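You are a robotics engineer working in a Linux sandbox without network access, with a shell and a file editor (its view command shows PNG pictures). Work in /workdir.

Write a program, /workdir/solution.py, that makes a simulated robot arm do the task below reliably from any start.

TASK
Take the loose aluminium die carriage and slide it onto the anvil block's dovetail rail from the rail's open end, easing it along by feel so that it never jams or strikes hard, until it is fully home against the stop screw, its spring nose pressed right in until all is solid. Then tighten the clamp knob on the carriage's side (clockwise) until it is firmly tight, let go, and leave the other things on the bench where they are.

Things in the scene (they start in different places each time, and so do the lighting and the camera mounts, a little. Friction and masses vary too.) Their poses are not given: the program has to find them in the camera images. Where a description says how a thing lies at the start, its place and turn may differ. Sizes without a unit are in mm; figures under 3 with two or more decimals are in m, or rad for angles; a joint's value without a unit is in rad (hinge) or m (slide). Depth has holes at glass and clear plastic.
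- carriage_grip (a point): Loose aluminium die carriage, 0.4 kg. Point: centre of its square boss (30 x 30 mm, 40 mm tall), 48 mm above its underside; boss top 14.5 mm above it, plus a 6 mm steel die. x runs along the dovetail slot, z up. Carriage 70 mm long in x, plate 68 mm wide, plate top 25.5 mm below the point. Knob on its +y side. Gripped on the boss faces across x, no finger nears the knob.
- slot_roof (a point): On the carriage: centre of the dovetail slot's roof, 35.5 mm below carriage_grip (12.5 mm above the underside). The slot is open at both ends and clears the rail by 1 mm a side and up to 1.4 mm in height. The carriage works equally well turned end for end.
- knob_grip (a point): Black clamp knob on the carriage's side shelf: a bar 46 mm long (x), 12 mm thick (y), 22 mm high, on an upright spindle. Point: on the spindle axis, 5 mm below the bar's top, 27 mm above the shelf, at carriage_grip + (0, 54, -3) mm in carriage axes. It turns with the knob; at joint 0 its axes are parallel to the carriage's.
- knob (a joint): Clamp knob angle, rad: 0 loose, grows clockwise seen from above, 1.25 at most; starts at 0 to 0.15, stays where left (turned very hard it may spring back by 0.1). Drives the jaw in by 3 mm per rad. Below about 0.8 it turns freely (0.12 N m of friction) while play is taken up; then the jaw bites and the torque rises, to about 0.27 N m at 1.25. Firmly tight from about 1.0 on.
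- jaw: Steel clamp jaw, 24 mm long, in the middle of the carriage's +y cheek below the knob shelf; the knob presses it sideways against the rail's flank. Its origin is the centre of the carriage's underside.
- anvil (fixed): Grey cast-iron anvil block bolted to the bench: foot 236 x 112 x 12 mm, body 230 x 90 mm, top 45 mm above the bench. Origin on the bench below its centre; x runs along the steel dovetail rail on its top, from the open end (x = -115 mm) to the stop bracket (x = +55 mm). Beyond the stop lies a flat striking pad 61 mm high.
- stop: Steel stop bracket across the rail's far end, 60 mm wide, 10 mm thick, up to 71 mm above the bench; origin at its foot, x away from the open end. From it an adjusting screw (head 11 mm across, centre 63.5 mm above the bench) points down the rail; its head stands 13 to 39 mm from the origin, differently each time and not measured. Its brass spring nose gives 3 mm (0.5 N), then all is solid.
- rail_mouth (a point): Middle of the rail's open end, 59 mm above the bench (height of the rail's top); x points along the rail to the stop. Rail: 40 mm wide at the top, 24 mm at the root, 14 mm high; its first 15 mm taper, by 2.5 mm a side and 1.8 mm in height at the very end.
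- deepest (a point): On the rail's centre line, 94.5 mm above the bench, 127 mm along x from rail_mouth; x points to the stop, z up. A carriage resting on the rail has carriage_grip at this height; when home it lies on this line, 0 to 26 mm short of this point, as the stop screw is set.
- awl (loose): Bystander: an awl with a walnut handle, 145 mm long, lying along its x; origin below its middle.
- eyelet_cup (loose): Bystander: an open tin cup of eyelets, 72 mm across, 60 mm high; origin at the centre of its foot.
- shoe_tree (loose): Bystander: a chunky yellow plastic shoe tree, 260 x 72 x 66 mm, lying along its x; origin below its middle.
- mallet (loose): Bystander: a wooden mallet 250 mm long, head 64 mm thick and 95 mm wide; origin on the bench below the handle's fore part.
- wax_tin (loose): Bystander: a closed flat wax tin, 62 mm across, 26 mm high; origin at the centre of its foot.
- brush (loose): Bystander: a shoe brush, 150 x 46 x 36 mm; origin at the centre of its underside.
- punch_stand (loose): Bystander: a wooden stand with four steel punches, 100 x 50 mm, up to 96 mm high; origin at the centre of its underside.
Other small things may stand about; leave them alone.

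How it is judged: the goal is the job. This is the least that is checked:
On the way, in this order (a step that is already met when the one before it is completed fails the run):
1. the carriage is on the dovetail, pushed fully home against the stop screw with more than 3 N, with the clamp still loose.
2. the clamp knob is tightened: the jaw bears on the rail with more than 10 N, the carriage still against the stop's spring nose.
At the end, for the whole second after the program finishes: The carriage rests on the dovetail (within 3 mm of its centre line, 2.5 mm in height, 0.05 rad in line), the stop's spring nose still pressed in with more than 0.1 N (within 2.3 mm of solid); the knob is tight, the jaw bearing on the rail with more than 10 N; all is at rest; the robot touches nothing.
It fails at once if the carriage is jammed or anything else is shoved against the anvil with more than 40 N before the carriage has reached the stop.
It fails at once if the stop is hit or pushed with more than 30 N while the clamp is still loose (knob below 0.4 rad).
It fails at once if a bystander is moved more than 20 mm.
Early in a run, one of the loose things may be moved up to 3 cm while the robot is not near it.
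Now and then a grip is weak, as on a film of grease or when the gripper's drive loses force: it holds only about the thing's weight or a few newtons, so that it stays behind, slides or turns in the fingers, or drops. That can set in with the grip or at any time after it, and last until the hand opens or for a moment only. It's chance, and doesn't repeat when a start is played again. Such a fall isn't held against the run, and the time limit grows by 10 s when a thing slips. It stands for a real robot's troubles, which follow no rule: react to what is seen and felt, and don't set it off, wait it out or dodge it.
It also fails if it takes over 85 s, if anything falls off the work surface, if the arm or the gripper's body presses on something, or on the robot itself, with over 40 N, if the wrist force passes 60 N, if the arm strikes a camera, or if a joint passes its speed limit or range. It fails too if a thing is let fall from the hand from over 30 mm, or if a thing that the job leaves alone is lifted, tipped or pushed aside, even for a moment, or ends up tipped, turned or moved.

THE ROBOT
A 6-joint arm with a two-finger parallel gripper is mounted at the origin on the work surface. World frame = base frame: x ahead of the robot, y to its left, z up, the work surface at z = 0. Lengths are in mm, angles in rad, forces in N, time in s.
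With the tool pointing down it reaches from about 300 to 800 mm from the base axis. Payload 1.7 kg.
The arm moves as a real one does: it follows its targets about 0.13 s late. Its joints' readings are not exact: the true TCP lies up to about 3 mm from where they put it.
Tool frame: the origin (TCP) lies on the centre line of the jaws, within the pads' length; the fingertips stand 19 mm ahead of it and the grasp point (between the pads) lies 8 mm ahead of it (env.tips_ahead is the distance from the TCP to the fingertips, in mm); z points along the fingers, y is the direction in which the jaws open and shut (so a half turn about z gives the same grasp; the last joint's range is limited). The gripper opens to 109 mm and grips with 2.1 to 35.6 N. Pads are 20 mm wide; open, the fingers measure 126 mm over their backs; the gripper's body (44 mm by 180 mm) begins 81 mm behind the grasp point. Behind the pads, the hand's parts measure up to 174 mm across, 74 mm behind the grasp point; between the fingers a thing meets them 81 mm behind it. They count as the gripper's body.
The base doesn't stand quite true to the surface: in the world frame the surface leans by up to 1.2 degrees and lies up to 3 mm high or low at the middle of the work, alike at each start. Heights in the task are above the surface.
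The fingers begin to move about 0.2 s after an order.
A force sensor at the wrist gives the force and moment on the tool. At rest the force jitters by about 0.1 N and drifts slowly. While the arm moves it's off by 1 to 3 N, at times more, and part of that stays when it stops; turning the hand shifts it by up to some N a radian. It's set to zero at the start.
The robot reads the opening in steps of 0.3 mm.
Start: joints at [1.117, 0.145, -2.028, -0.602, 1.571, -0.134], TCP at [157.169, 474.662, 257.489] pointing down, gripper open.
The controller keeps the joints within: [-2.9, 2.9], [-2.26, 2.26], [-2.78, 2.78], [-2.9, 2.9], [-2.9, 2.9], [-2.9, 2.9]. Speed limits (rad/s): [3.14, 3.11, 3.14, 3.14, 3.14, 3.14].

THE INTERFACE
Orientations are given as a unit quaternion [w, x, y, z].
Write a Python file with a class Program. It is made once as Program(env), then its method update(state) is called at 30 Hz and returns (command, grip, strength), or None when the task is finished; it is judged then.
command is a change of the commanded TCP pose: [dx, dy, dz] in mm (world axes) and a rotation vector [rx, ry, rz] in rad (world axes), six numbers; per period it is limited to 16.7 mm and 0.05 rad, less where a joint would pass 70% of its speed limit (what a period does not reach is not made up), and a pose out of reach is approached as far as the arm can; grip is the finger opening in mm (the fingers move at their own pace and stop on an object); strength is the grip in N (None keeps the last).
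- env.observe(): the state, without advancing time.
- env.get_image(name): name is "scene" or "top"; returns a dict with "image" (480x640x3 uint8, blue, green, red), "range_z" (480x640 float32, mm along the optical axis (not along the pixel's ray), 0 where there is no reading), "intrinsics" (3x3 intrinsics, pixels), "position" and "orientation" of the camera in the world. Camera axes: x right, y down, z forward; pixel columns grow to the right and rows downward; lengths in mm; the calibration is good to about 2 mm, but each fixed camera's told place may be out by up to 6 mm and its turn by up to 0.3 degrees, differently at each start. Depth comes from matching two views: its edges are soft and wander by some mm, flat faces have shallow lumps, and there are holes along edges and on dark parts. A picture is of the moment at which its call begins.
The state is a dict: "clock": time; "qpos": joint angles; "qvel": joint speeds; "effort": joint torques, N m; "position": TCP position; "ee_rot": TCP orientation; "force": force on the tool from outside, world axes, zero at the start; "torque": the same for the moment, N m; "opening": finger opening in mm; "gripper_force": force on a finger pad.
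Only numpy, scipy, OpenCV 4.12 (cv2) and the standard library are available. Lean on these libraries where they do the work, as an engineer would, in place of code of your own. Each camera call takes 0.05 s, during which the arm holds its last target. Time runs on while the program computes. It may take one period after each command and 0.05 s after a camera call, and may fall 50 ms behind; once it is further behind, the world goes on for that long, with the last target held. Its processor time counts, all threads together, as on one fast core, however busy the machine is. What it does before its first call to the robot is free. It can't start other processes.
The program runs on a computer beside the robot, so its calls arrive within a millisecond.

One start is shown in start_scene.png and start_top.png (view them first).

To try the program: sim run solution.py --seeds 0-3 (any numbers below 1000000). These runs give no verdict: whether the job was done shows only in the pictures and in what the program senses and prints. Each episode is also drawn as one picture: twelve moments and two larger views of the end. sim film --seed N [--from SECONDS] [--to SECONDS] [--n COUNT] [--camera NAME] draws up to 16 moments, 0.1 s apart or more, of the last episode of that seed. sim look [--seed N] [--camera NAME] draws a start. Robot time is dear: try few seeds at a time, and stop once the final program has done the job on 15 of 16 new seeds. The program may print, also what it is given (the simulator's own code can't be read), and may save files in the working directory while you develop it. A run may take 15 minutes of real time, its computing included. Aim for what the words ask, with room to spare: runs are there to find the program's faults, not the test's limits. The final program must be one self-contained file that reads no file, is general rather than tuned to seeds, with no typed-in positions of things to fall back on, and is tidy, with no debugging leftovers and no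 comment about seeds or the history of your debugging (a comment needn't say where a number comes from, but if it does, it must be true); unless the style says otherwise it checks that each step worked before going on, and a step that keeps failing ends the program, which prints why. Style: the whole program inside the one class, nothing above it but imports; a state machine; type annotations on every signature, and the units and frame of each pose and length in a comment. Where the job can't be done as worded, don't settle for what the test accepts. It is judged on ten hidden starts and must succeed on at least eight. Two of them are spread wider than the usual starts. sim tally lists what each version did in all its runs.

View /workdir/start_scene.png

View /workdir/start_top.png

```bash
cd /workdir; ls -la; sim --help; sim run --help; nproc; python3 -c "import numpy,scipy,cv2,sys;print(sys.version,numpy.__version__,scipy.__version__)"; python3 -c "import matplotlib"
```

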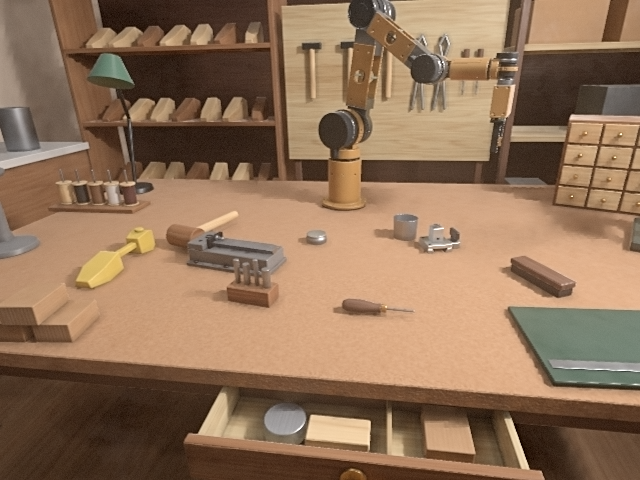

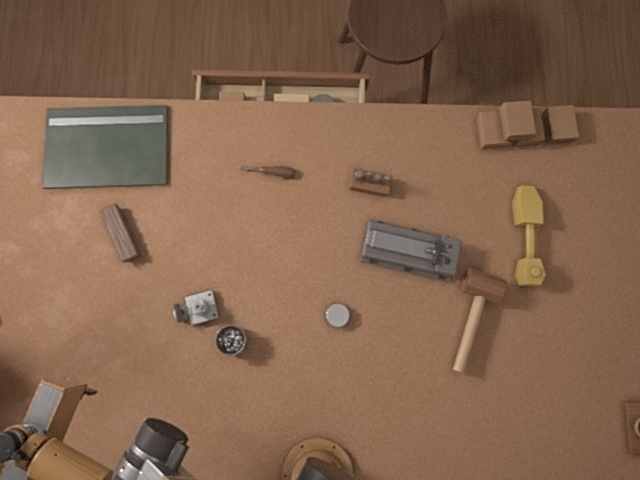

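```text
total 832
drwxr-xr-x  3 agent agent   4096 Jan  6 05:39 .
drwxr-xr-x 23 root  root    4096 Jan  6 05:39 ..
drwxr-xr-x  2 agent agent   4096 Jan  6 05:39 pics
-rw-r--r--  1 agent agent 429924 Jan  1  1970 start_scene.png
-rw-r--r--  1 agent agent 405952 Jan  1  1970 start_top.png
usage: sim [-h] {run,look,film,tally} ...

positional arguments:
  {run,look,film,tally}

options:
  -h, --help            show this help message and exit
usage: sim run [-h] [--seeds SEEDS] [--film] program

positional arguments:
  program

options:
  -h, --help     show this help message and exit
  --seeds SEEDS
  --film
4
3.13.15 (main, Aug  5 2026, 12:25:43) [GCC 15.3.0] 2.3.5 1.16.1
Traceback (most recent call last):
  File "<string>", line 1, in <module>
    import matplotlib
ModuleNotFoundError: No module named 'matplotlib'
```

```bash
cd /workdir; mkdir -p data; cat > grab.py <<'E'
import numpy as np, pickle, os, time
class Program:
    def __init__(s, env):
        s.env=env
    def update(s, st):
        d={'state':st,'top':[s.env.get_image('top') for _ in range(6)],'scene':[s.env.get_image('scene') for _ in range(6)]}
        print(st, s.env.tips_ahead, [a for a in dir(s.env) if not a.startswith('_')])
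        for c in('top','scene'):
            print({k:v for k,v in d[c][0].items() if k not in('image','range_z')})
        n='data/%d.pkl'%time.time_ns(); print(n)
        pickle.dump(d,open(n,'wb'))
        return None
E
time sim run grab.py --seeds 0-7 > grab.log; head -60 grab.log; grep data/ grab.log; ls pics data; sim tally; sim look --help; sim film --help
```

```text
seed 0: ran (1.9 s)
  peaks (forces smoothed over 0.04 s; joint_speed as a share of its limit): {'wrist_N': 0.08, 'joint_speed': 0.0}
  printed:
    {'clock': 0.0, 'qpos': array([ 1.11699084,  0.14560556, -2.02907526, -0.60192692,  1.5707975 ,
           -0.13401217]), 'qvel': array([ 1.18290202e-03, -5.65499790e-04, -1.44649131e-03, -9.21750492e-04,
           -1.63206047e-03,  5.05225513e-05]), 'effort': array([ 1.75050734e-01, -1.73852682e+01,  1.71021276e+01, -3.19906136e+00,
           -2.70706732e-03,  1.30507502e-02]), 'position': array([156.99374484, 474.29089101, 256.67582768]), 'ee_rot': array([ 4.61410514e-04,  8.10669200e-01,  5.85503621e-01, -8.63203552e-04]), 'force': array([0., 0., 0.]), 'torque': array([-3.27308889e-05, -4.60534064e-04,  2.78581845e-04]), 'gripper_force': 0.0, 'opening': 108.773} 19.0 ['MotionError', 'get_image', 'observe', 'tips_ahead']
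    {'intrinsics': array([[528.53937364,   0.        , 321.96363325],
           [  0.        , 528.53937364, 238.66395243],
           [  0.        ,   0.        ,   1.        ]]), 'position': array([ 325.13630468,  -14.0038037 , 1328.22022701]), 'orientation': array([ 0.06151717, -0.70182471,  0.70695572, -0.06221987])}
    {'intrinsics': array([[403.56173532,   0.        , 327.11488666],
           [  0.        , 403.56173532, 240.339762  ],
           [  0.        ,   0.        ,   1.        ]]), 'position': array([1441.88345985,  139.45449169,  496.95178043]), 'orientation': array([-0.35415303,  0.54469924,  0.6402915 , -0.40976232])}
    data/1799215437037862516.pkl
seed 1: ran (1.9 s)
  peaks (forces smoothed over 0.04 s; joint_speed as a share of its limit): {'wrist_N': 0.08, 'joint_speed': 0.0}
  printed:
    {'clock': 0.0, 'qpos': array([ 1.11699661,  0.14561085, -2.02908331, -0.60193267,  1.57079913,
           -0.1339969 ]), 'qvel': array([-0.00026245,  0.00045337, -0.00113822, -0.00013886,  0.00238991,
            0.00187423]), 'effort': array([  0.18212376, -17.4280388 ,  17.11827068,  -3.19421754,
             0.0333355 ,   0.03037773]), 'position': array([156.9898835 , 474.29025658, 256.67081346]), 'ee_rot': array([ 4.62492712e-04,  8.10671977e-01,  5.85499770e-01, -8.66930613e-04]), 'force': array([0., 0., 0.]), 'torque': array([0.00533785, 0.00355836, 0.00201136]), 'gripper_force': 0.0, 'opening': 108.773} 19.0 ['MotionError', 'get_image', 'observe', 'tips_ahead']
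    {'intrinsics': array([[528.53937364,   0.        , 321.96363325],
           [  0.        , 528.53937364, 238.66395243],
           [  0.        ,   0.        ,   1.        ]]), 'position': array([ 307.4539466 ,   -3.45212939, 1349.14232615]), 'orientation': array([ 0.06597838, -0.6969389 ,  0.71129142, -0.06314694])}
    {'intrinsics': array([[403.56173532,   0.        , 327.11488666],
           [  0.        , 403.56173532, 240.339762  ],
           [  0.        ,   0.        ,   1.        ]]), 'position': array([1444.99923681,  118.07888623,  458.58075455]), 'orientation': array([-0.36876276,  0.54962784,  0.62614587, -0.41214634])}
    data/1799215437010639396.pkl
seed 2: ran (1.9 s)
  peaks (forces smoothed over 0.04 s; joint_speed as a share of its limit): {'wrist_N': 0.08, 'joint_speed': 0.0}
  printed:
    {'clock': 0.0, 'qpos': array([ 1.11700438,  0.14561105, -2.0290796 , -0.60192746,  1.57079285,
           -0.13399227]), 'qvel': array([-0.00052309, -0.00085158,  0.00197572,  0.00070224,  0.00137716,
           -0.00148634]), 'effort': array([ 1.75167906e-01, -1.74567896e+01,  1.71008529e+01, -3.19971158e+00,
            2.52511047e-04, -2.34907491e-02]), 'position': array([156.98749099, 474.29118275, 256.67130039]), 'ee_rot': array([ 4.65665363e-04,  8.10671056e-01,  5.85501044e-01, -8.66191952e-04]), 'force': array([0., 0., 0.]), 'torque': array([-8.19420794e-05,  7.75473229e-04,  5.84779284e-04]), 'gripper_force': 0.0, 'opening': 108.773} 19.0 ['MotionError', 'get_image', 'observe', 'tips_ahead']
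    {'intrinsics': array([[528.53937364,   0.        , 321.96363325],
           [  0.        , 528.53937364, 238.66395243],
           [  0.        ,   0.        ,   1.        ]]), 'position': array([ 318.83826608,   13.49784163, 1354.56441061]), 'orientation': array([-0.05513323,  0.70997791, -0.69843594,  0.07126655])}
    {'intrinsics': array([[403.56173532,   0.        , 327.11488666],
           [  0.        , 403.56173532, 240.339762  ],
           [  0.        ,   0.        ,   1.        ]]), 'position': array([1461.31061855,  145.62547979,  482.88986436]), 'orientation': array([-0.34552292,  0.5463664 ,  0.6354782 , -0.42221456])}
    data/1799215436447792627.pkl
seed 3: ran (1.9 s)
  peaks (forces smoothed over 0.04 s; joint_speed as a share of its limit): {'wrist_N': 0.08, 'joint_speed': 0.0}
  printed:
    {'clock': 0.0, 'qpos': array([ 1.11699878,  0.14561001, -2.02908536, -0.60192812,  1.5708069 ,
           -0.13399994]), 'qvel': array([-0.0008673 ,  0.00112923,  0.00087532,  0.0011183 , -0.0003022 ,
           -0.00099551]), 'effort': array([ 1.47868903e-01, -1.75050939e+01,  1.70935049e+01, -3.16311897e+00,
            1.56439322e-02, -4.67331739e-03]), 'position': array([156.9866806 , 474.28978122, 256.66939567]), 'ee_rot': array([ 4.60427971e-04,  8.10670451e-01,  5.85501878e-01, -8.71303940e-04]), 'force': array([0., 0., 0.]), 'torque': array([-0.00420219,  0.00065818,  0.00320344]), 'gripper_force': 0.0, 'opening': 108.773} 19.0 ['MotionError', 'get_image', 'observe', 'tips_ahead']
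    {'intrinsics': array([[528.53937364,   0.        , 321.96363325],
           [  0.        , 528.53937364, 238.66395243],
           [  0.        ,   0.        ,   1.        ]]), 'position': array([ 331.85994787,   -3.30136206, 1355.56746381]), 'orientation': array([-0.05636203,  0.71305565, -0.69700537,  0.05058139])}
    {'intrinsics': array([[403.56173532,   0.        , 327.11488666],
           [  0.        , 403.56173532, 240.339762  ],
           [  0.        ,   0.        ,   1.        ]]), 'position': array([1460.52383229,  130.18348936,  484.14283364]), 'orientation': array([-0.35177384,  0.5478012 ,  0.63553471, -0.41504777])}
    data/1799215436500331634.pkl
seed 4: ran (1.9 s)
  peaks (forces smoothed over 0.04 s; joint_speed as a share of its limit): {'wrist_N': 0.08, 'joint_speed': 0.0}
  printed:
    {'clock': 0.0, 'qpos': array([ 1.11699797,  0.14561109, -2.02908123, -0.60192349,  1.57080033,
    data/1799215437037862516.pkl
    data/1799215437010639396.pkl
    data/1799215436447792627.pkl
    data/1799215436500331634.pkl
    data/1799215443708145986.pkl
    data/1799215444007135499.pkl
    data/1799215444387287740.pkl
    data/1799215444744544884.pkl
data:
1799215436447792627.pkl
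1799215436500331634.pkl
1799215437010639396.pkl
1799215437037862516.pkl
1799215443708145986.pkl
1799215444007135499.pkl
1799215444387287740.pkl
1799215444744544884.pkl

pics:
version 1, grab.py: 8 runs, on seeds 0-7; peak wrist force 0 N, highest fall 0 mm, largest shift of a thing to be left alone 0 mm
The program as it stands hasn't run.
usage: sim look [-h] [--seed SEED] [--camera CAMERA]

options:
  -h, --help       show this help message and exit
  --seed SEED
  --camera CAMERA
usage: sim film [-h] [--seed SEED] [--from START] [--to STOP] [--n N]
                [--camera CAMERA]

options:
  -h, --help       show this help message and exit
  --seed SEED
  --from START
  --to STOP
  --n N
  --camera CAMERA

real	0m16.374s
user	0m0.033s
sys	0m0.007s
```

```bash
cd /workdir; i=0; for f in $(grep data/ grab.log); do mv $f data/s$i.pkl; i=$((i+1)); done
cat > u.py <<'E'
import numpy as np, pickle, cv2
from scipy.spatial.transform import Rotation as R
def load(i): return pickle.load(open(f'data/s{i}.pkl','rb'))
def cloud(f,z=None):
    z=f['range_z'] if z is None else z
    K=f['intrinsics']; v,u=np.mgrid[:480,:640]
    p=np.stack([(u-K[0,2])/K[0,0]*z,(v-K[1,2])/K[1,1]*z,z],-1)
    P=p@R.from_quat(f['orientation'],scalar_first=True).as_matrix().T+f['position']
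    P[z==0]=np.nan
    return P
def plane(P):
    m=(P[...,0]>200)&(P[...,0]<850)&(abs(P[...,1])<500)&(abs(P[...,2])<25)
    q=P[m]
    for t in(25,8,4,3):
        A=np.c_[q[:,:2],np.ones(len(q))]; c=np.linalg.lstsq(A,q[:,2],rcond=None)[0]; r=q[:,2]-A@c; q=q[abs(r)<t]
    return c,r.std()
def avg(fs):
    Z=np.array([f['range_z'] for f in fs]); n=(Z>0).sum(0); return Z.sum(0)/np.maximum(n,1)
E
cat > v.py <<'E'
from u import *
ims=[]
for i in range(8):
    d=load(i); ims.append(d['top'][0]['image'])
    for c in('top','scene'):
        Z=np.array([f['range_z'] for f in d[c]]); ok=(Z>0).all(0)
        print(i,c,plane(cloud(d[c][0])),plane(cloud(d[c][0],avg(d[c])))[1],np.median(Z.std(0)[ok]))
cv2.imwrite('a.png',np.vstack([np.hstack(ims[k:k+3]) for k in(0,3)]+[np.hstack(ims[6:]+[d['scene'][0]['image']])]))
E
python3 v.py
```

View /workdir/a.png

```text
0 top (array([0.00861949, 0.00246693, 0.23409503]), np.float64(2.1114529035808305)) 1.8011488306502117 2.7836738
0 scene (array([3.99929106e-03, 5.34101345e-03, 6.68544426e+00]), np.float64(1.7093486959709785)) 1.4302228957314969 2.9085221
1 top (array([ 7.65523784e-03,  6.69160422e-03, -1.42625267e+01]), np.float64(2.128622476548082)) 1.8397600812889308 2.9196653
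1 scene (array([ 9.71994727e-03,  4.30002361e-03, -8.63560592e+00]), np.float64(1.7151256075276042)) 1.5060046057309848 2.9018874
2 top (array([ 1.16478759e-02,  1.39495352e-03, -2.96021409e+00]), np.float64(2.116447015125477)) 1.8128224157631472 2.8921022
2 scene (array([ 8.75302958e-03,  5.80777828e-03, -7.33387826e+00]), np.float64(1.720446233796233)) 1.5266195900715394 3.0705185
3 top (array([ 0.00691858, -0.00188547, -0.3310056 ]), np.float64(2.106952108037769)) 1.7700907028102797 2.848485
3 scene (array([ 9.85460448e-03, -4.59276838e-04, -7.08986485e+00]), np.float64(1.7464385816527292)) 1.4952308185304501 3.0102756
4 top (array([ 7.15204523e-03,  1.53528696e-03, -1.64466220e+00]), np.float64(2.120570550066313)) 1.802772177559259 2.892365
4 scene (array([5.99334657e-03, 1.53804370e-04, 1.37074636e+00]), np.float64(1.7049297674139718)) 1.4834968690521666 3.077046
5 top (array([ 0.00758382,  0.00122459, -0.97334881]), np.float64(2.1059023956574445)) 1.8335168230035486 2.8186517
5 scene (array([ 0.00693407, -0.00138113, -0.04500055]), np.float64(1.692319613961669)) 1.433469984758669 2.9581904
6 top (array([ 8.35303271e-03, -2.64205153e-03, -4.25952780e+00]), np.float64(2.1226645358653635)) 1.8234625266416609 2.843933
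6 scene (array([ 1.04272007e-02,  9.97612567e-04, -2.37600193e+00]), np.float64(1.6979415335399886)) 1.4648338488689523 2.8995957
7 top (array([ 1.34041213e-02,  3.19960301e-04, -7.01888476e+00]), np.float64(2.113574527999813)) 1.8140941449662509 2.8287425
7 scene (array([0.00580832, 0.00248216, 1.75255415]), np.float64(1.6999077647536902)) 1.4654603425070836 2.9298198
```

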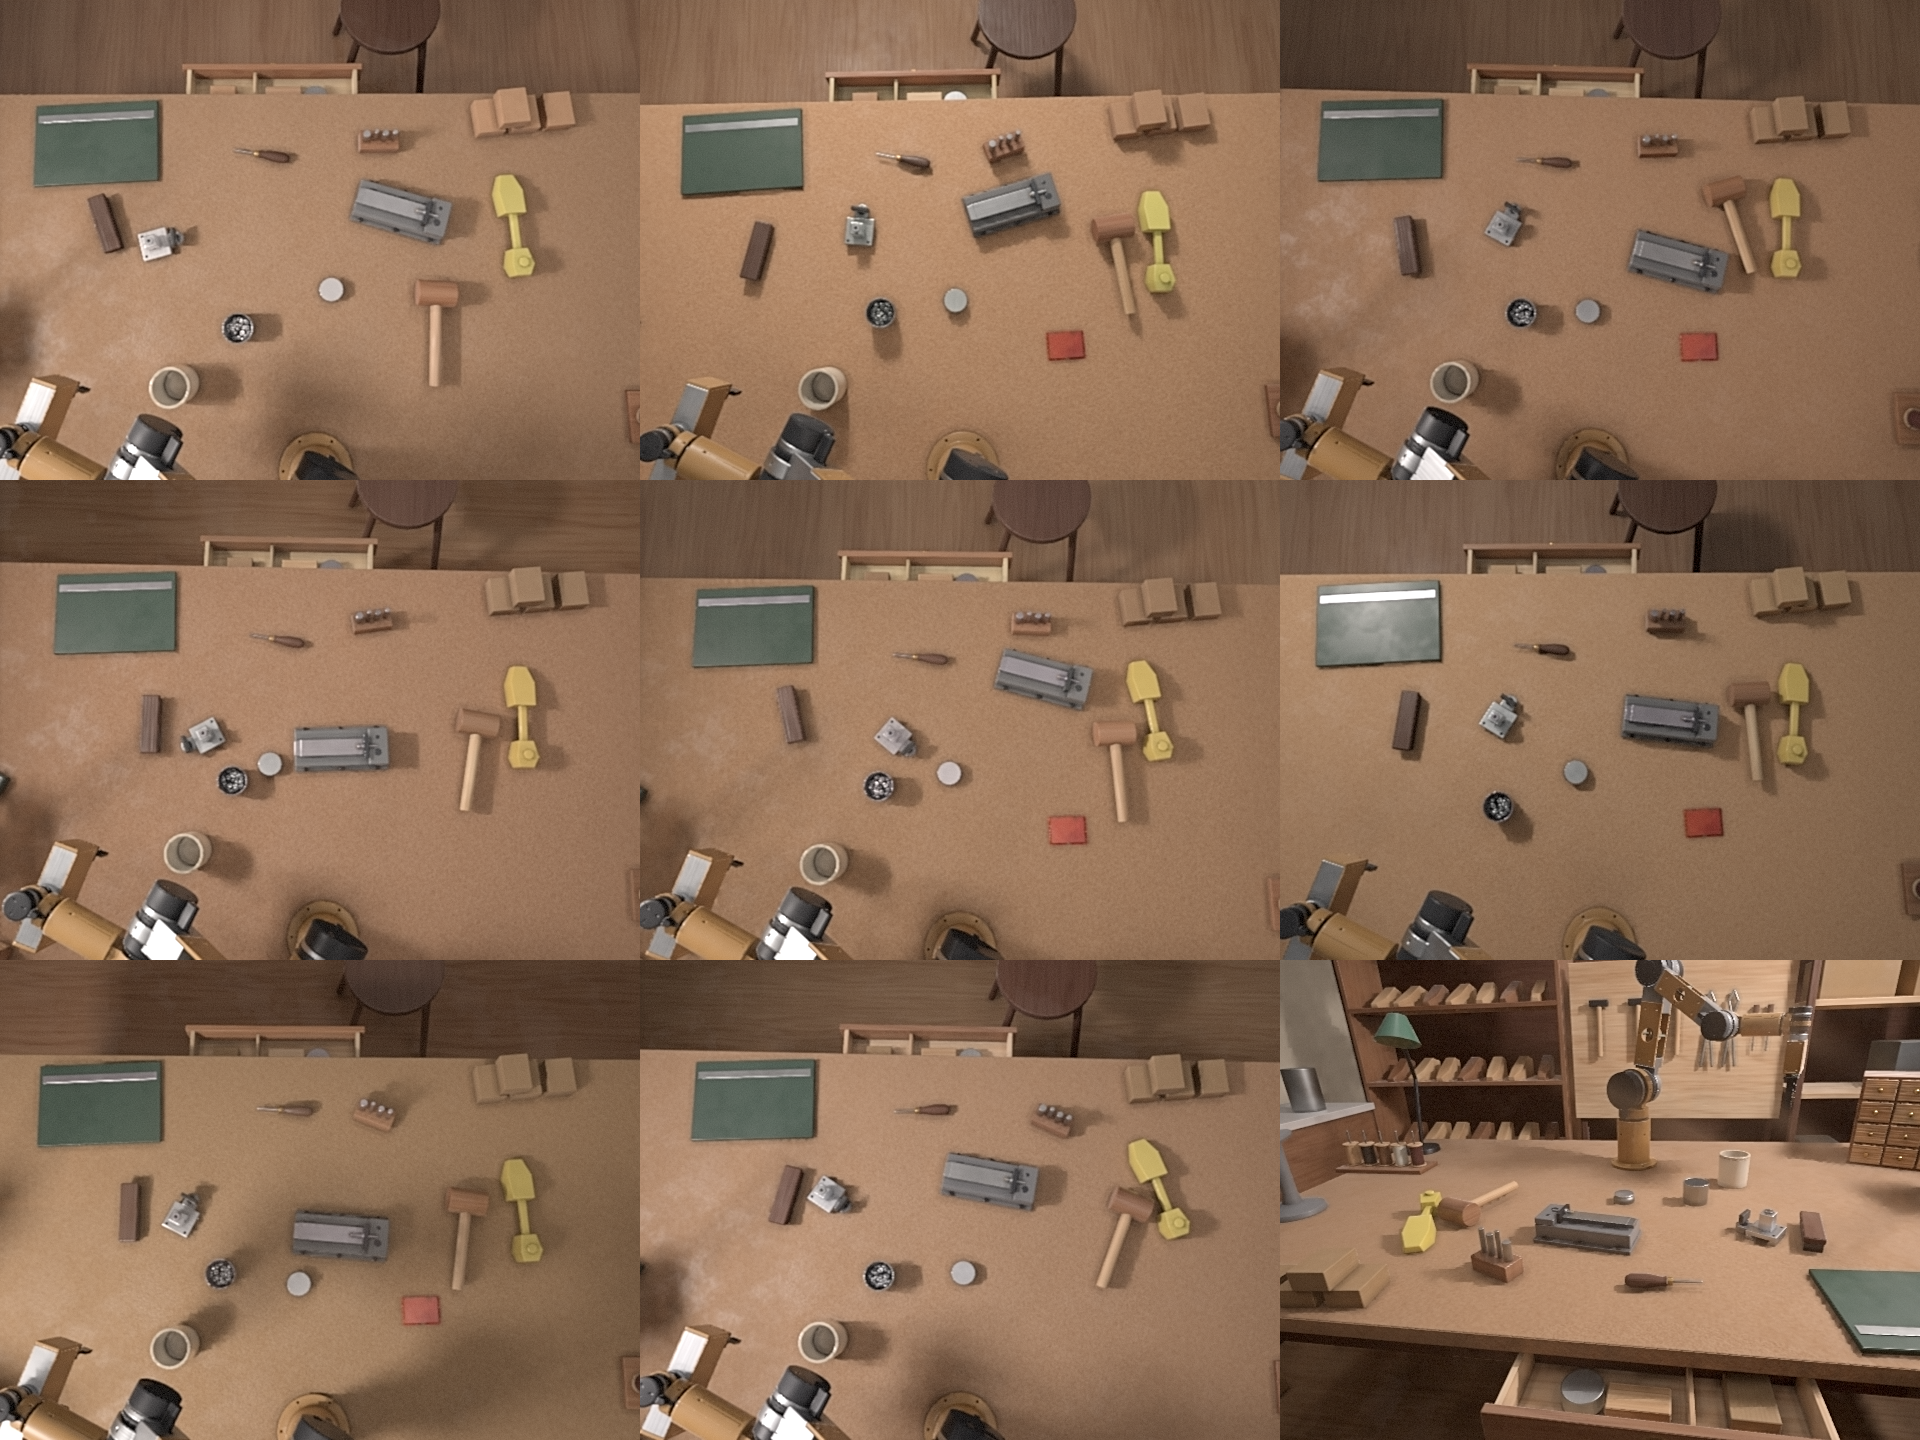

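```bash
cd /workdir; cat > v2.py <<'E'
from u import *
C={0:(160,243),1:(220,228),3:(203,256),4:(255,257)}
A={0:(400,210),1:(371,205),3:(340,268),4:(403,198)}
rows=[]
for i in C:
    d=load(i); im=np.mean([f['image'] for f in d['top']],0).astype(np.uint8); P=cloud(d['top'][0],avg(d['top'])); c,_=plane(P)
    h=P[...,2]-P[...,0]*c[0]-P[...,1]*c[1]-c[2]
    hc=cv2.applyColorMap(np.clip(np.nan_to_num(h)*3+15,0,255).astype(np.uint8),cv2.COLORMAP_TURBO); hc[np.isnan(h)]=0
    r=[]
    for (u,v),w in((C[i],30),(A[i],60)):
        for x in(im,hc): r.append(cv2.resize(x[v-w:v+w,u-w:u+w],(360,360),interpolation=cv2.INTER_CUBIC if x is im else cv2.INTER_NEAREST))
    f=d['scene'][0]; u,v=C[i]; p=np.nanmean(P[v-3:v+3,u-3:u+3],(0,1)); p[2]=30;q=f['intrinsics']@R.from_quat(f['orientation'],scalar_first=True).inv().apply(p-f['position']); u,v=(q[:2]/q[2]).astype(int)
    im=np.mean([f['image'] for f in d['scene']],0).astype(np.uint8)
    r.append(cv2.resize(im[v-30:v+30,u-30:u+30],(360,360),interpolation=cv2.INTER_CUBIC))
    rows.append(np.hstack(r))
cv2.imwrite('a.png',np.vstack(rows))
E
python3 v2.py; sim look --seed 0 --camera foo
```

View /workdir/a.png

```text
refused: cameras: scene, top
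```

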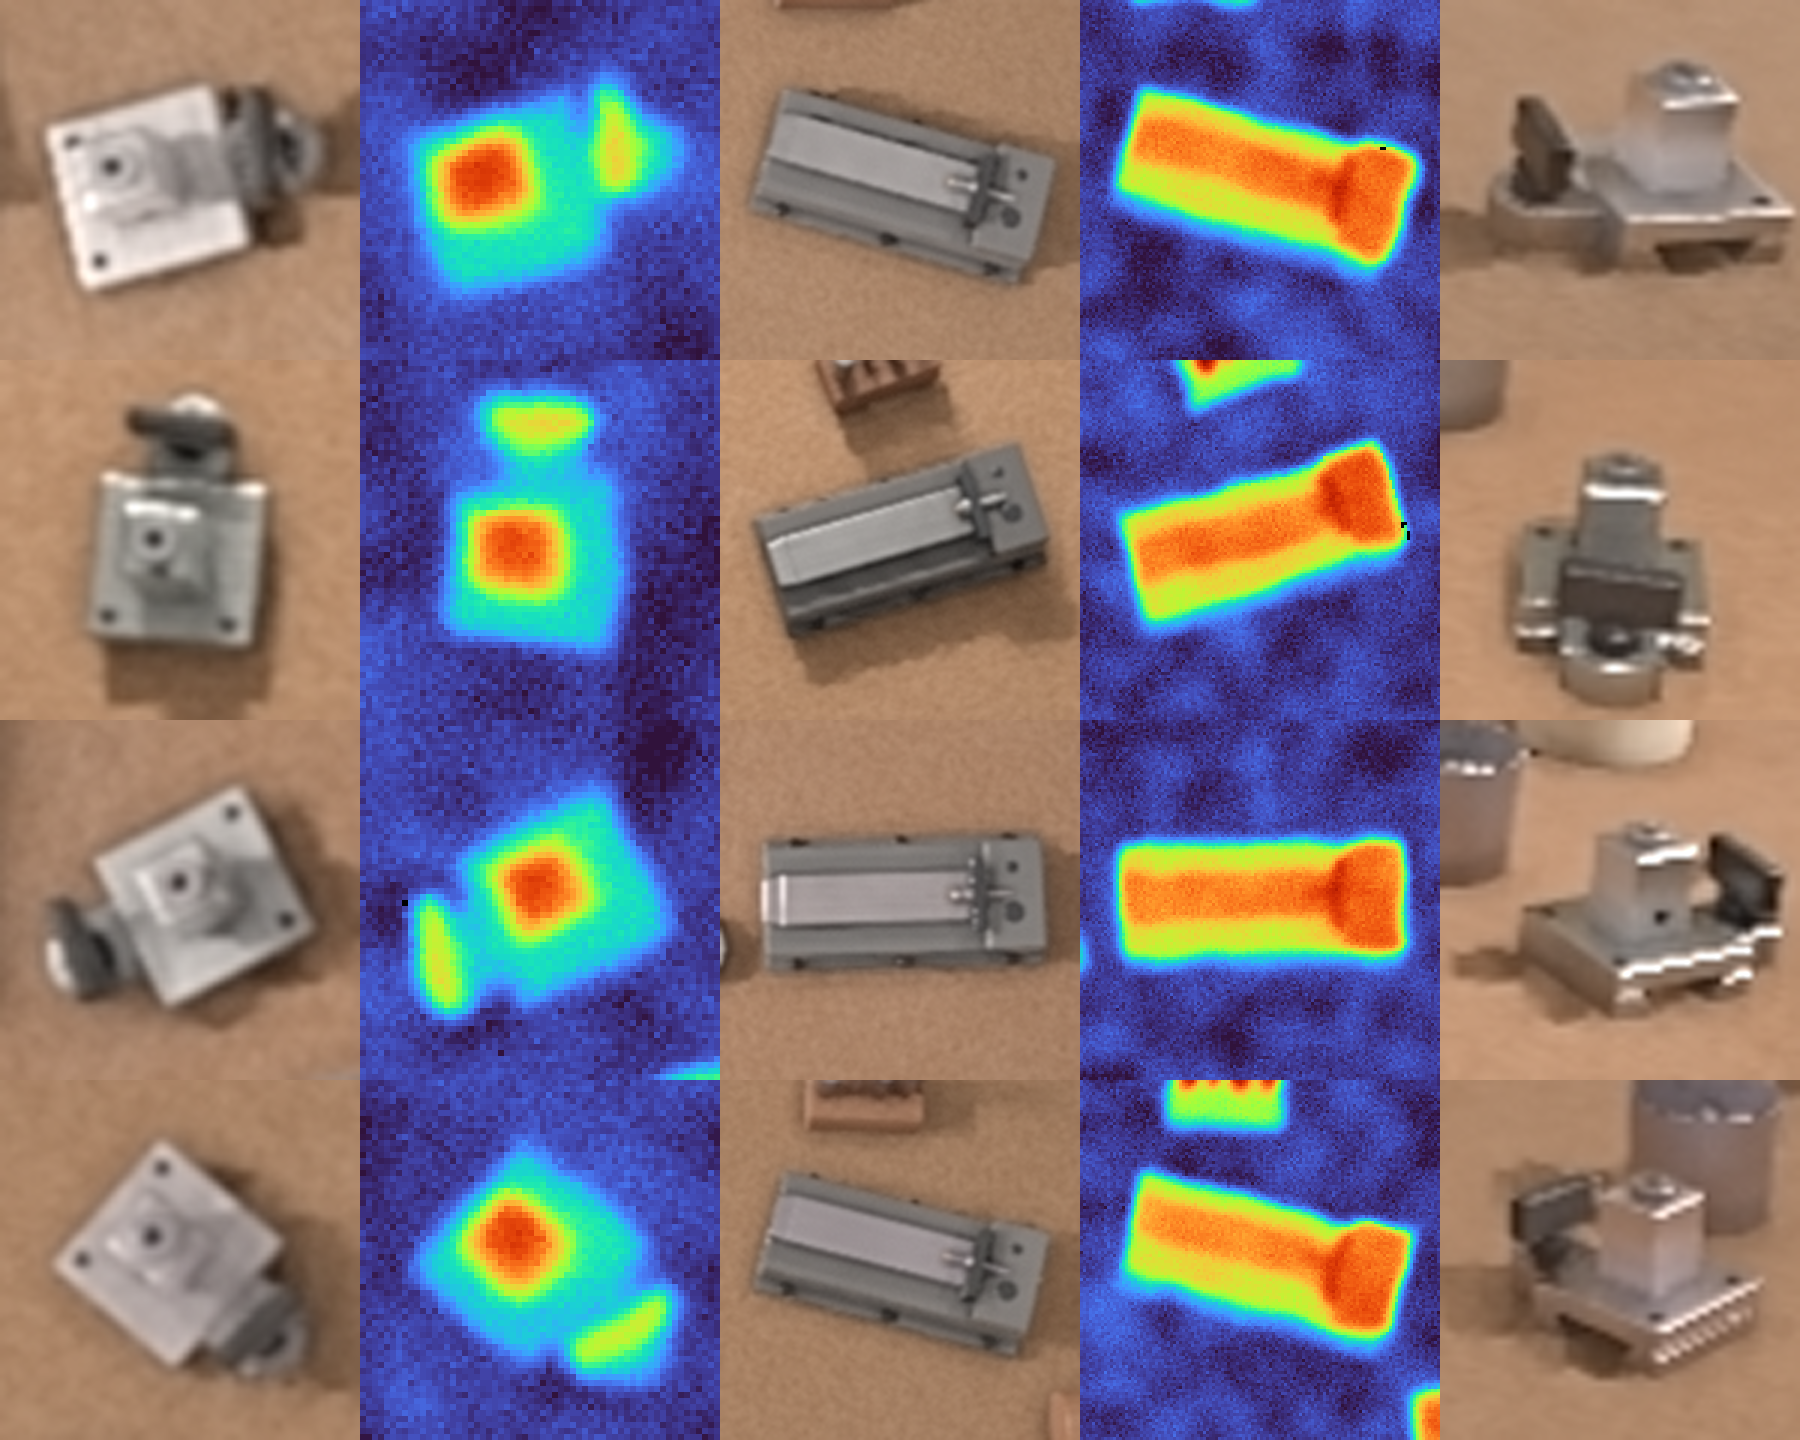

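```bash
cd /workdir; cat > per.py <<'E'
import cv2, numpy as np
from scipy.optimize import least_squares
from scipy.spatial.transform import Rotation
class Per:
    ANVIL=np.array([[-118,118,-56,56,0,12],[-115,115,-45,45,0,45],[-115,55,-20,20,45,59],[50,60,-30,30,45,71],[62,115,-45,45,45,61]],float)
    CARRIAGE=np.array([[-35,35,-34,34,0,22.5],[-15,15,-15,15,22.5,62.5],[-7,7,-7,7,62.5,68.5],[-16,16,34,70,0,18],[-23,23,48,60,28,50]],float)
    CELL=3.; LO=np.array([150.,-600.]); SHAPE=(250,400)
    def view(s,fs):
        f=fs[0]; Z=np.array([g['range_z'] for g in fs]); z=Z.sum(0)/np.maximum((Z>0).sum(0),1)
        K=f['intrinsics']; Rm=Rotation.from_quat(f['orientation'],scalar_first=True).as_matrix()
        v,u=np.nonzero(z); P=(np.c_[u,v,np.ones(len(u))]*z[v,u,None])@(Rm@np.linalg.inv(K)).T+f['position']
        P=P[(P[:,0]>150)&(P[:,0]<880)&(abs(P[:,1])<590)&(P[:,2]>-40)]
        q=P[::7]; A=np.c_[q[:,0]-550,q[:,1],np.ones(len(q))]; c=np.zeros(3)
        for t in(30,10,5,4):
            m=abs(q[:,2]-A@c)<t; c=np.linalg.lstsq(A[m],q[m,2],rcond=None)[0]
        n=np.array([-c[0],-c[1],1]); T=Rotation.align_vectors([n/np.linalg.norm(n)],[[0,0,1]])[0].as_matrix()
        o=np.array([550,0,c[2]]); mid=np.array([550,0,0])
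        return dict(pts=(P-o)@T+mid,eye=(f['position']-o)@T+mid,proj=K@Rm.T@T,n=n,h=c[2],img=np.mean([g['image'] for g in fs],0,dtype=np.float32))
    def hmap(s,v):
        P=v['pts']; ij=np.round((P[:,:2]-s.LO)/s.CELL).astype(int); m=((ij>=0)&(ij<s.SHAPE)).all(1)
        H=np.zeros(s.SHAPE,np.float32); np.maximum.at(H,tuple(ij[m].T),P[m,2].astype(np.float32)); return H
    def coarse(s,H,B):
        r=int((np.hypot(abs(B[:,:2]).max(),abs(B[:,2:4]).max())+8)/s.CELL); g=np.mgrid[-r:r+1,-r:r+1]*s.CELL; best=(1e18,)
        H=np.minimum(H,90)
        for a in np.arange(0,2*np.pi,np.pi/18):
            x=g[0]*np.cos(a)+g[1]*np.sin(a); y=-g[0]*np.sin(a)+g[1]*np.cos(a)
            out=np.array([np.maximum(np.maximum(b[0]-x,x-b[1]),np.maximum(b[2]-y,y-b[3])) for b in B])
            T=((out<=0)*B[:,5,None,None]).max(0).astype(np.float32); M=(out.min(0)<8).astype(np.float32)
            e=cv2.matchTemplate(H,T,cv2.TM_SQDIFF,mask=M)/M.sum(); ij=np.unravel_index(e.argmin(),e.shape)
            if e[ij]<best[0]: best=(e[ij],np.r_[s.LO+(np.array(ij)+r)*s.CELL,a])
        return np.sqrt(best[0]),best[1]
    def sdf(s,L,B):
        d=np.maximum(B[:,::2]-L[:,None],L[:,None]-B[:,1::2])
        return (np.linalg.norm(np.maximum(d,0),axis=2)+np.minimum(d.max(2),0)).min(1)
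    def fine(s,v,B,p):
        loc=lambda P,p:Rotation.from_rotvec([0,0,-p[2]]).apply(P-[p[0],p[1],0])
        P=v['pts']; P=P[(P[:,2]>10)&(np.hypot(*(P[:,:2]-p[:2]).T)<150)]
        for t in(14,6):
            Q=P[s.sdf(loc(P,p),B)<t]
            r=least_squares(lambda p:s.sdf(loc(Q,p),B),p,loss='soft_l1',f_scale=2,x_scale=[1,1,.02],max_nfev=15); p=r.x
        return p,np.sqrt(np.mean(r.fun**2)),len(Q)
    def yaw(s,v,p,hx,hy,z,both,span):
        g=np.mgrid[hx[0]:hx[1]:1.,hy[0]:hy[1]:1.]; G=np.stack([g[0],g[1],g[0]*0+z],-1); sc=[]; As=p[2]+np.linspace(-span,span,25)
        for a in As:
            q=(G@Rotation.from_rotvec([0,0,a]).as_matrix().T+[p[0],p[1],0]-v['eye'])@v['proj'].T
            im=cv2.remap(v['img'],(q[...,:2]/q[...,2:]).astype(np.float32),None,cv2.INTER_CUBIC)
            sc.append(sum((np.diff(im.mean(k),axis=0)**2).sum() for k in range(1+both)))
        k=np.clip(np.argmax(sc),3,21); c=np.polyfit(As[k-3:k+4]-p[2],sc[k-3:k+4],2); return p[2]-c[1]/2/c[0]
E
cat > t1.py <<'E'
from u import *; from per import *; import time
np.set_printoptions(precision=1,suppress=True); s=Per()
for i in range(8):
    d=load(i); t=time.process_time(); T=s.view(d['top']); S=s.view(d['scene']); H=s.hmap(T)
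    for B,a in((s.ANVIL,((-105,100),(-65,65),45,0,.04)),(s.CARRIAGE,((-45,45),(-45,38),22,1,.15))):
        e,p=s.coarse(H,B); pt,r,n=s.fine(T,B,p); ps,r2,n2=s.fine(S,B,pt)
        print(i,'%.1f'%e,pt[:2],'coarse',p[:2]-pt[:2],'scene-top',ps[:2]-pt[:2],'yaw %.2f %.2f | %.2f %.2f'%tuple(np.degrees([pt[2],ps[2],s.yaw(T,pt,*a),s.yaw(S,np.r_[ps[:2],pt[2]],*a)])),'%.1f %.1f'%(r,r2),n,n2)
    print('   ',time.process_time()-t,T['h'],S['h'],(S['n']-T['n'])*1000)
E
python3 t1.py
```

```text
0 12.9 [ 628.9 -216.5] coarse [1.1 3.5] scene-top [-8.6  2. ] yaw 253.23 252.91 | 253.44 252.91 2.4 2.0 4010 3085
0 13.8 [544. 404.] coarse [-1. -2.] scene-top [-6.5 -0.9] yaw 197.77 194.30 | 195.69 195.56 2.4 1.9 1023 934
    1.1672149839999997 4.814733796838864 8.907663969817179 [ 4.5 -2.7  0. ]
1 14.8 [ 646.5 -131.5] coarse [-4.5  2.5] scene-top [ 0.2 -9.6] yaw 286.08 285.56 | 285.44 285.73 2.7 1.9 3735 3051
1 12.8 [581.7 267.7] coarse [ 0.3 -3.7] scene-top [  0.1 -13. ] yaw 268.34 265.72 | 264.83 260.12 2.7 2.4 960 744
    1.1579342819999998 -10.261995473494638 -3.366454385374389 [-2.4  2.1  0. ]
2 12.9 [ 508.9 -206.8] coarse [-1.9  2.8] scene-top [-13.    0.7] yaw 255.60 256.29 | 256.09 255.73 2.5 2.1 4044 2322
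2 11.3 [585.5 240.1] coarse [-3.5 -0.1] scene-top [-13.2   1.3] yaw 239.54 242.62 | 242.96 243.67 2.7 2.1 942 793
    1.4936146519999998 3.288810296102589 -2.5691796142995695 [ 3.  -4.4  0. ]
3 9.7 [462.1 -38. ] coarse [-0.1  2. ] scene-top [-4.5  2. ] yaw 272.17 272.59 | 272.99 274.09 2.4 2.0 4036 2346
3 11.7 [488.1 305.3] coarse [-2.1 -2.3] scene-top [-6.5  0.7] yaw 29.29 30.14 | 29.27 29.96 2.4 2.0 979 773
    1.5098133849999993 3.214164953677122 -1.5848072629901813 [-1.8 -2.   0. ]
4 15.1 [ 666.9 -207.9] coarse [-3.9  3.9] scene-top [1.  2.5] yaw 254.54 256.22 | 255.54 255.63 2.6 1.9 3808 2994
4 11.2 [512.1 179.8] coarse [-2.1  0.2] scene-top [-7.3  2.4] yaw 139.56 139.90 | 140.78 141.43 2.8 2.1 1002 730
    1.3430381630000001 2.1046628872390722 4.5454099803821135 [ 1.5 -0.   0. ]
5 11.6 [ 541.1 -186.3] coarse [-1.1  3.3] scene-top [1.7 0.4] yaw 262.30 262.49 | 262.48 262.86 2.5 2.0 3993 2728
5 11.4 [546.3 251.1] coarse [-0.3 -2.1] scene-top [ 0.5 -3.7] yaw 235.84 236.55 | 238.45 244.09 2.6 2.1 1000 770
    1.0447397490000006 3.0611825295448383 3.911465017587885 [1.7 2.2 0. ]
6 9.8 [467.9 -68. ] coarse [0.1 2. ] scene-top [4.4 2.9] yaw 266.39 266.45 | 266.02 266.23 2.5 2.0 4121 2472
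6 11.8 [505.5 336.8] coarse [-1.5 -0.8] scene-top [3.5 1.7] yaw 245.97 243.69 | 243.72 244.81 2.7 2.2 984 682
    1.2151183970000012 0.1546369588753775 3.179335193973857 [-2.3 -4.   0. ]
7 11.8 [604.4 -59.7] coarse [-1.4  2.7] scene-top [-2.5  4.5] yaw 261.67 260.75 | 261.09 260.41 2.4 1.9 3989 3425
7 12.4 [557.8 356.2] coarse [-2.8  0.8] scene-top [-0.9  2.7] yaw 149.56 149.53 | 148.32 148.66 2.7 2.0 995 972
    1.0770184900000004 0.13023632851500963 4.947166054111299 [ 6.4 -2.3  0. ]
```

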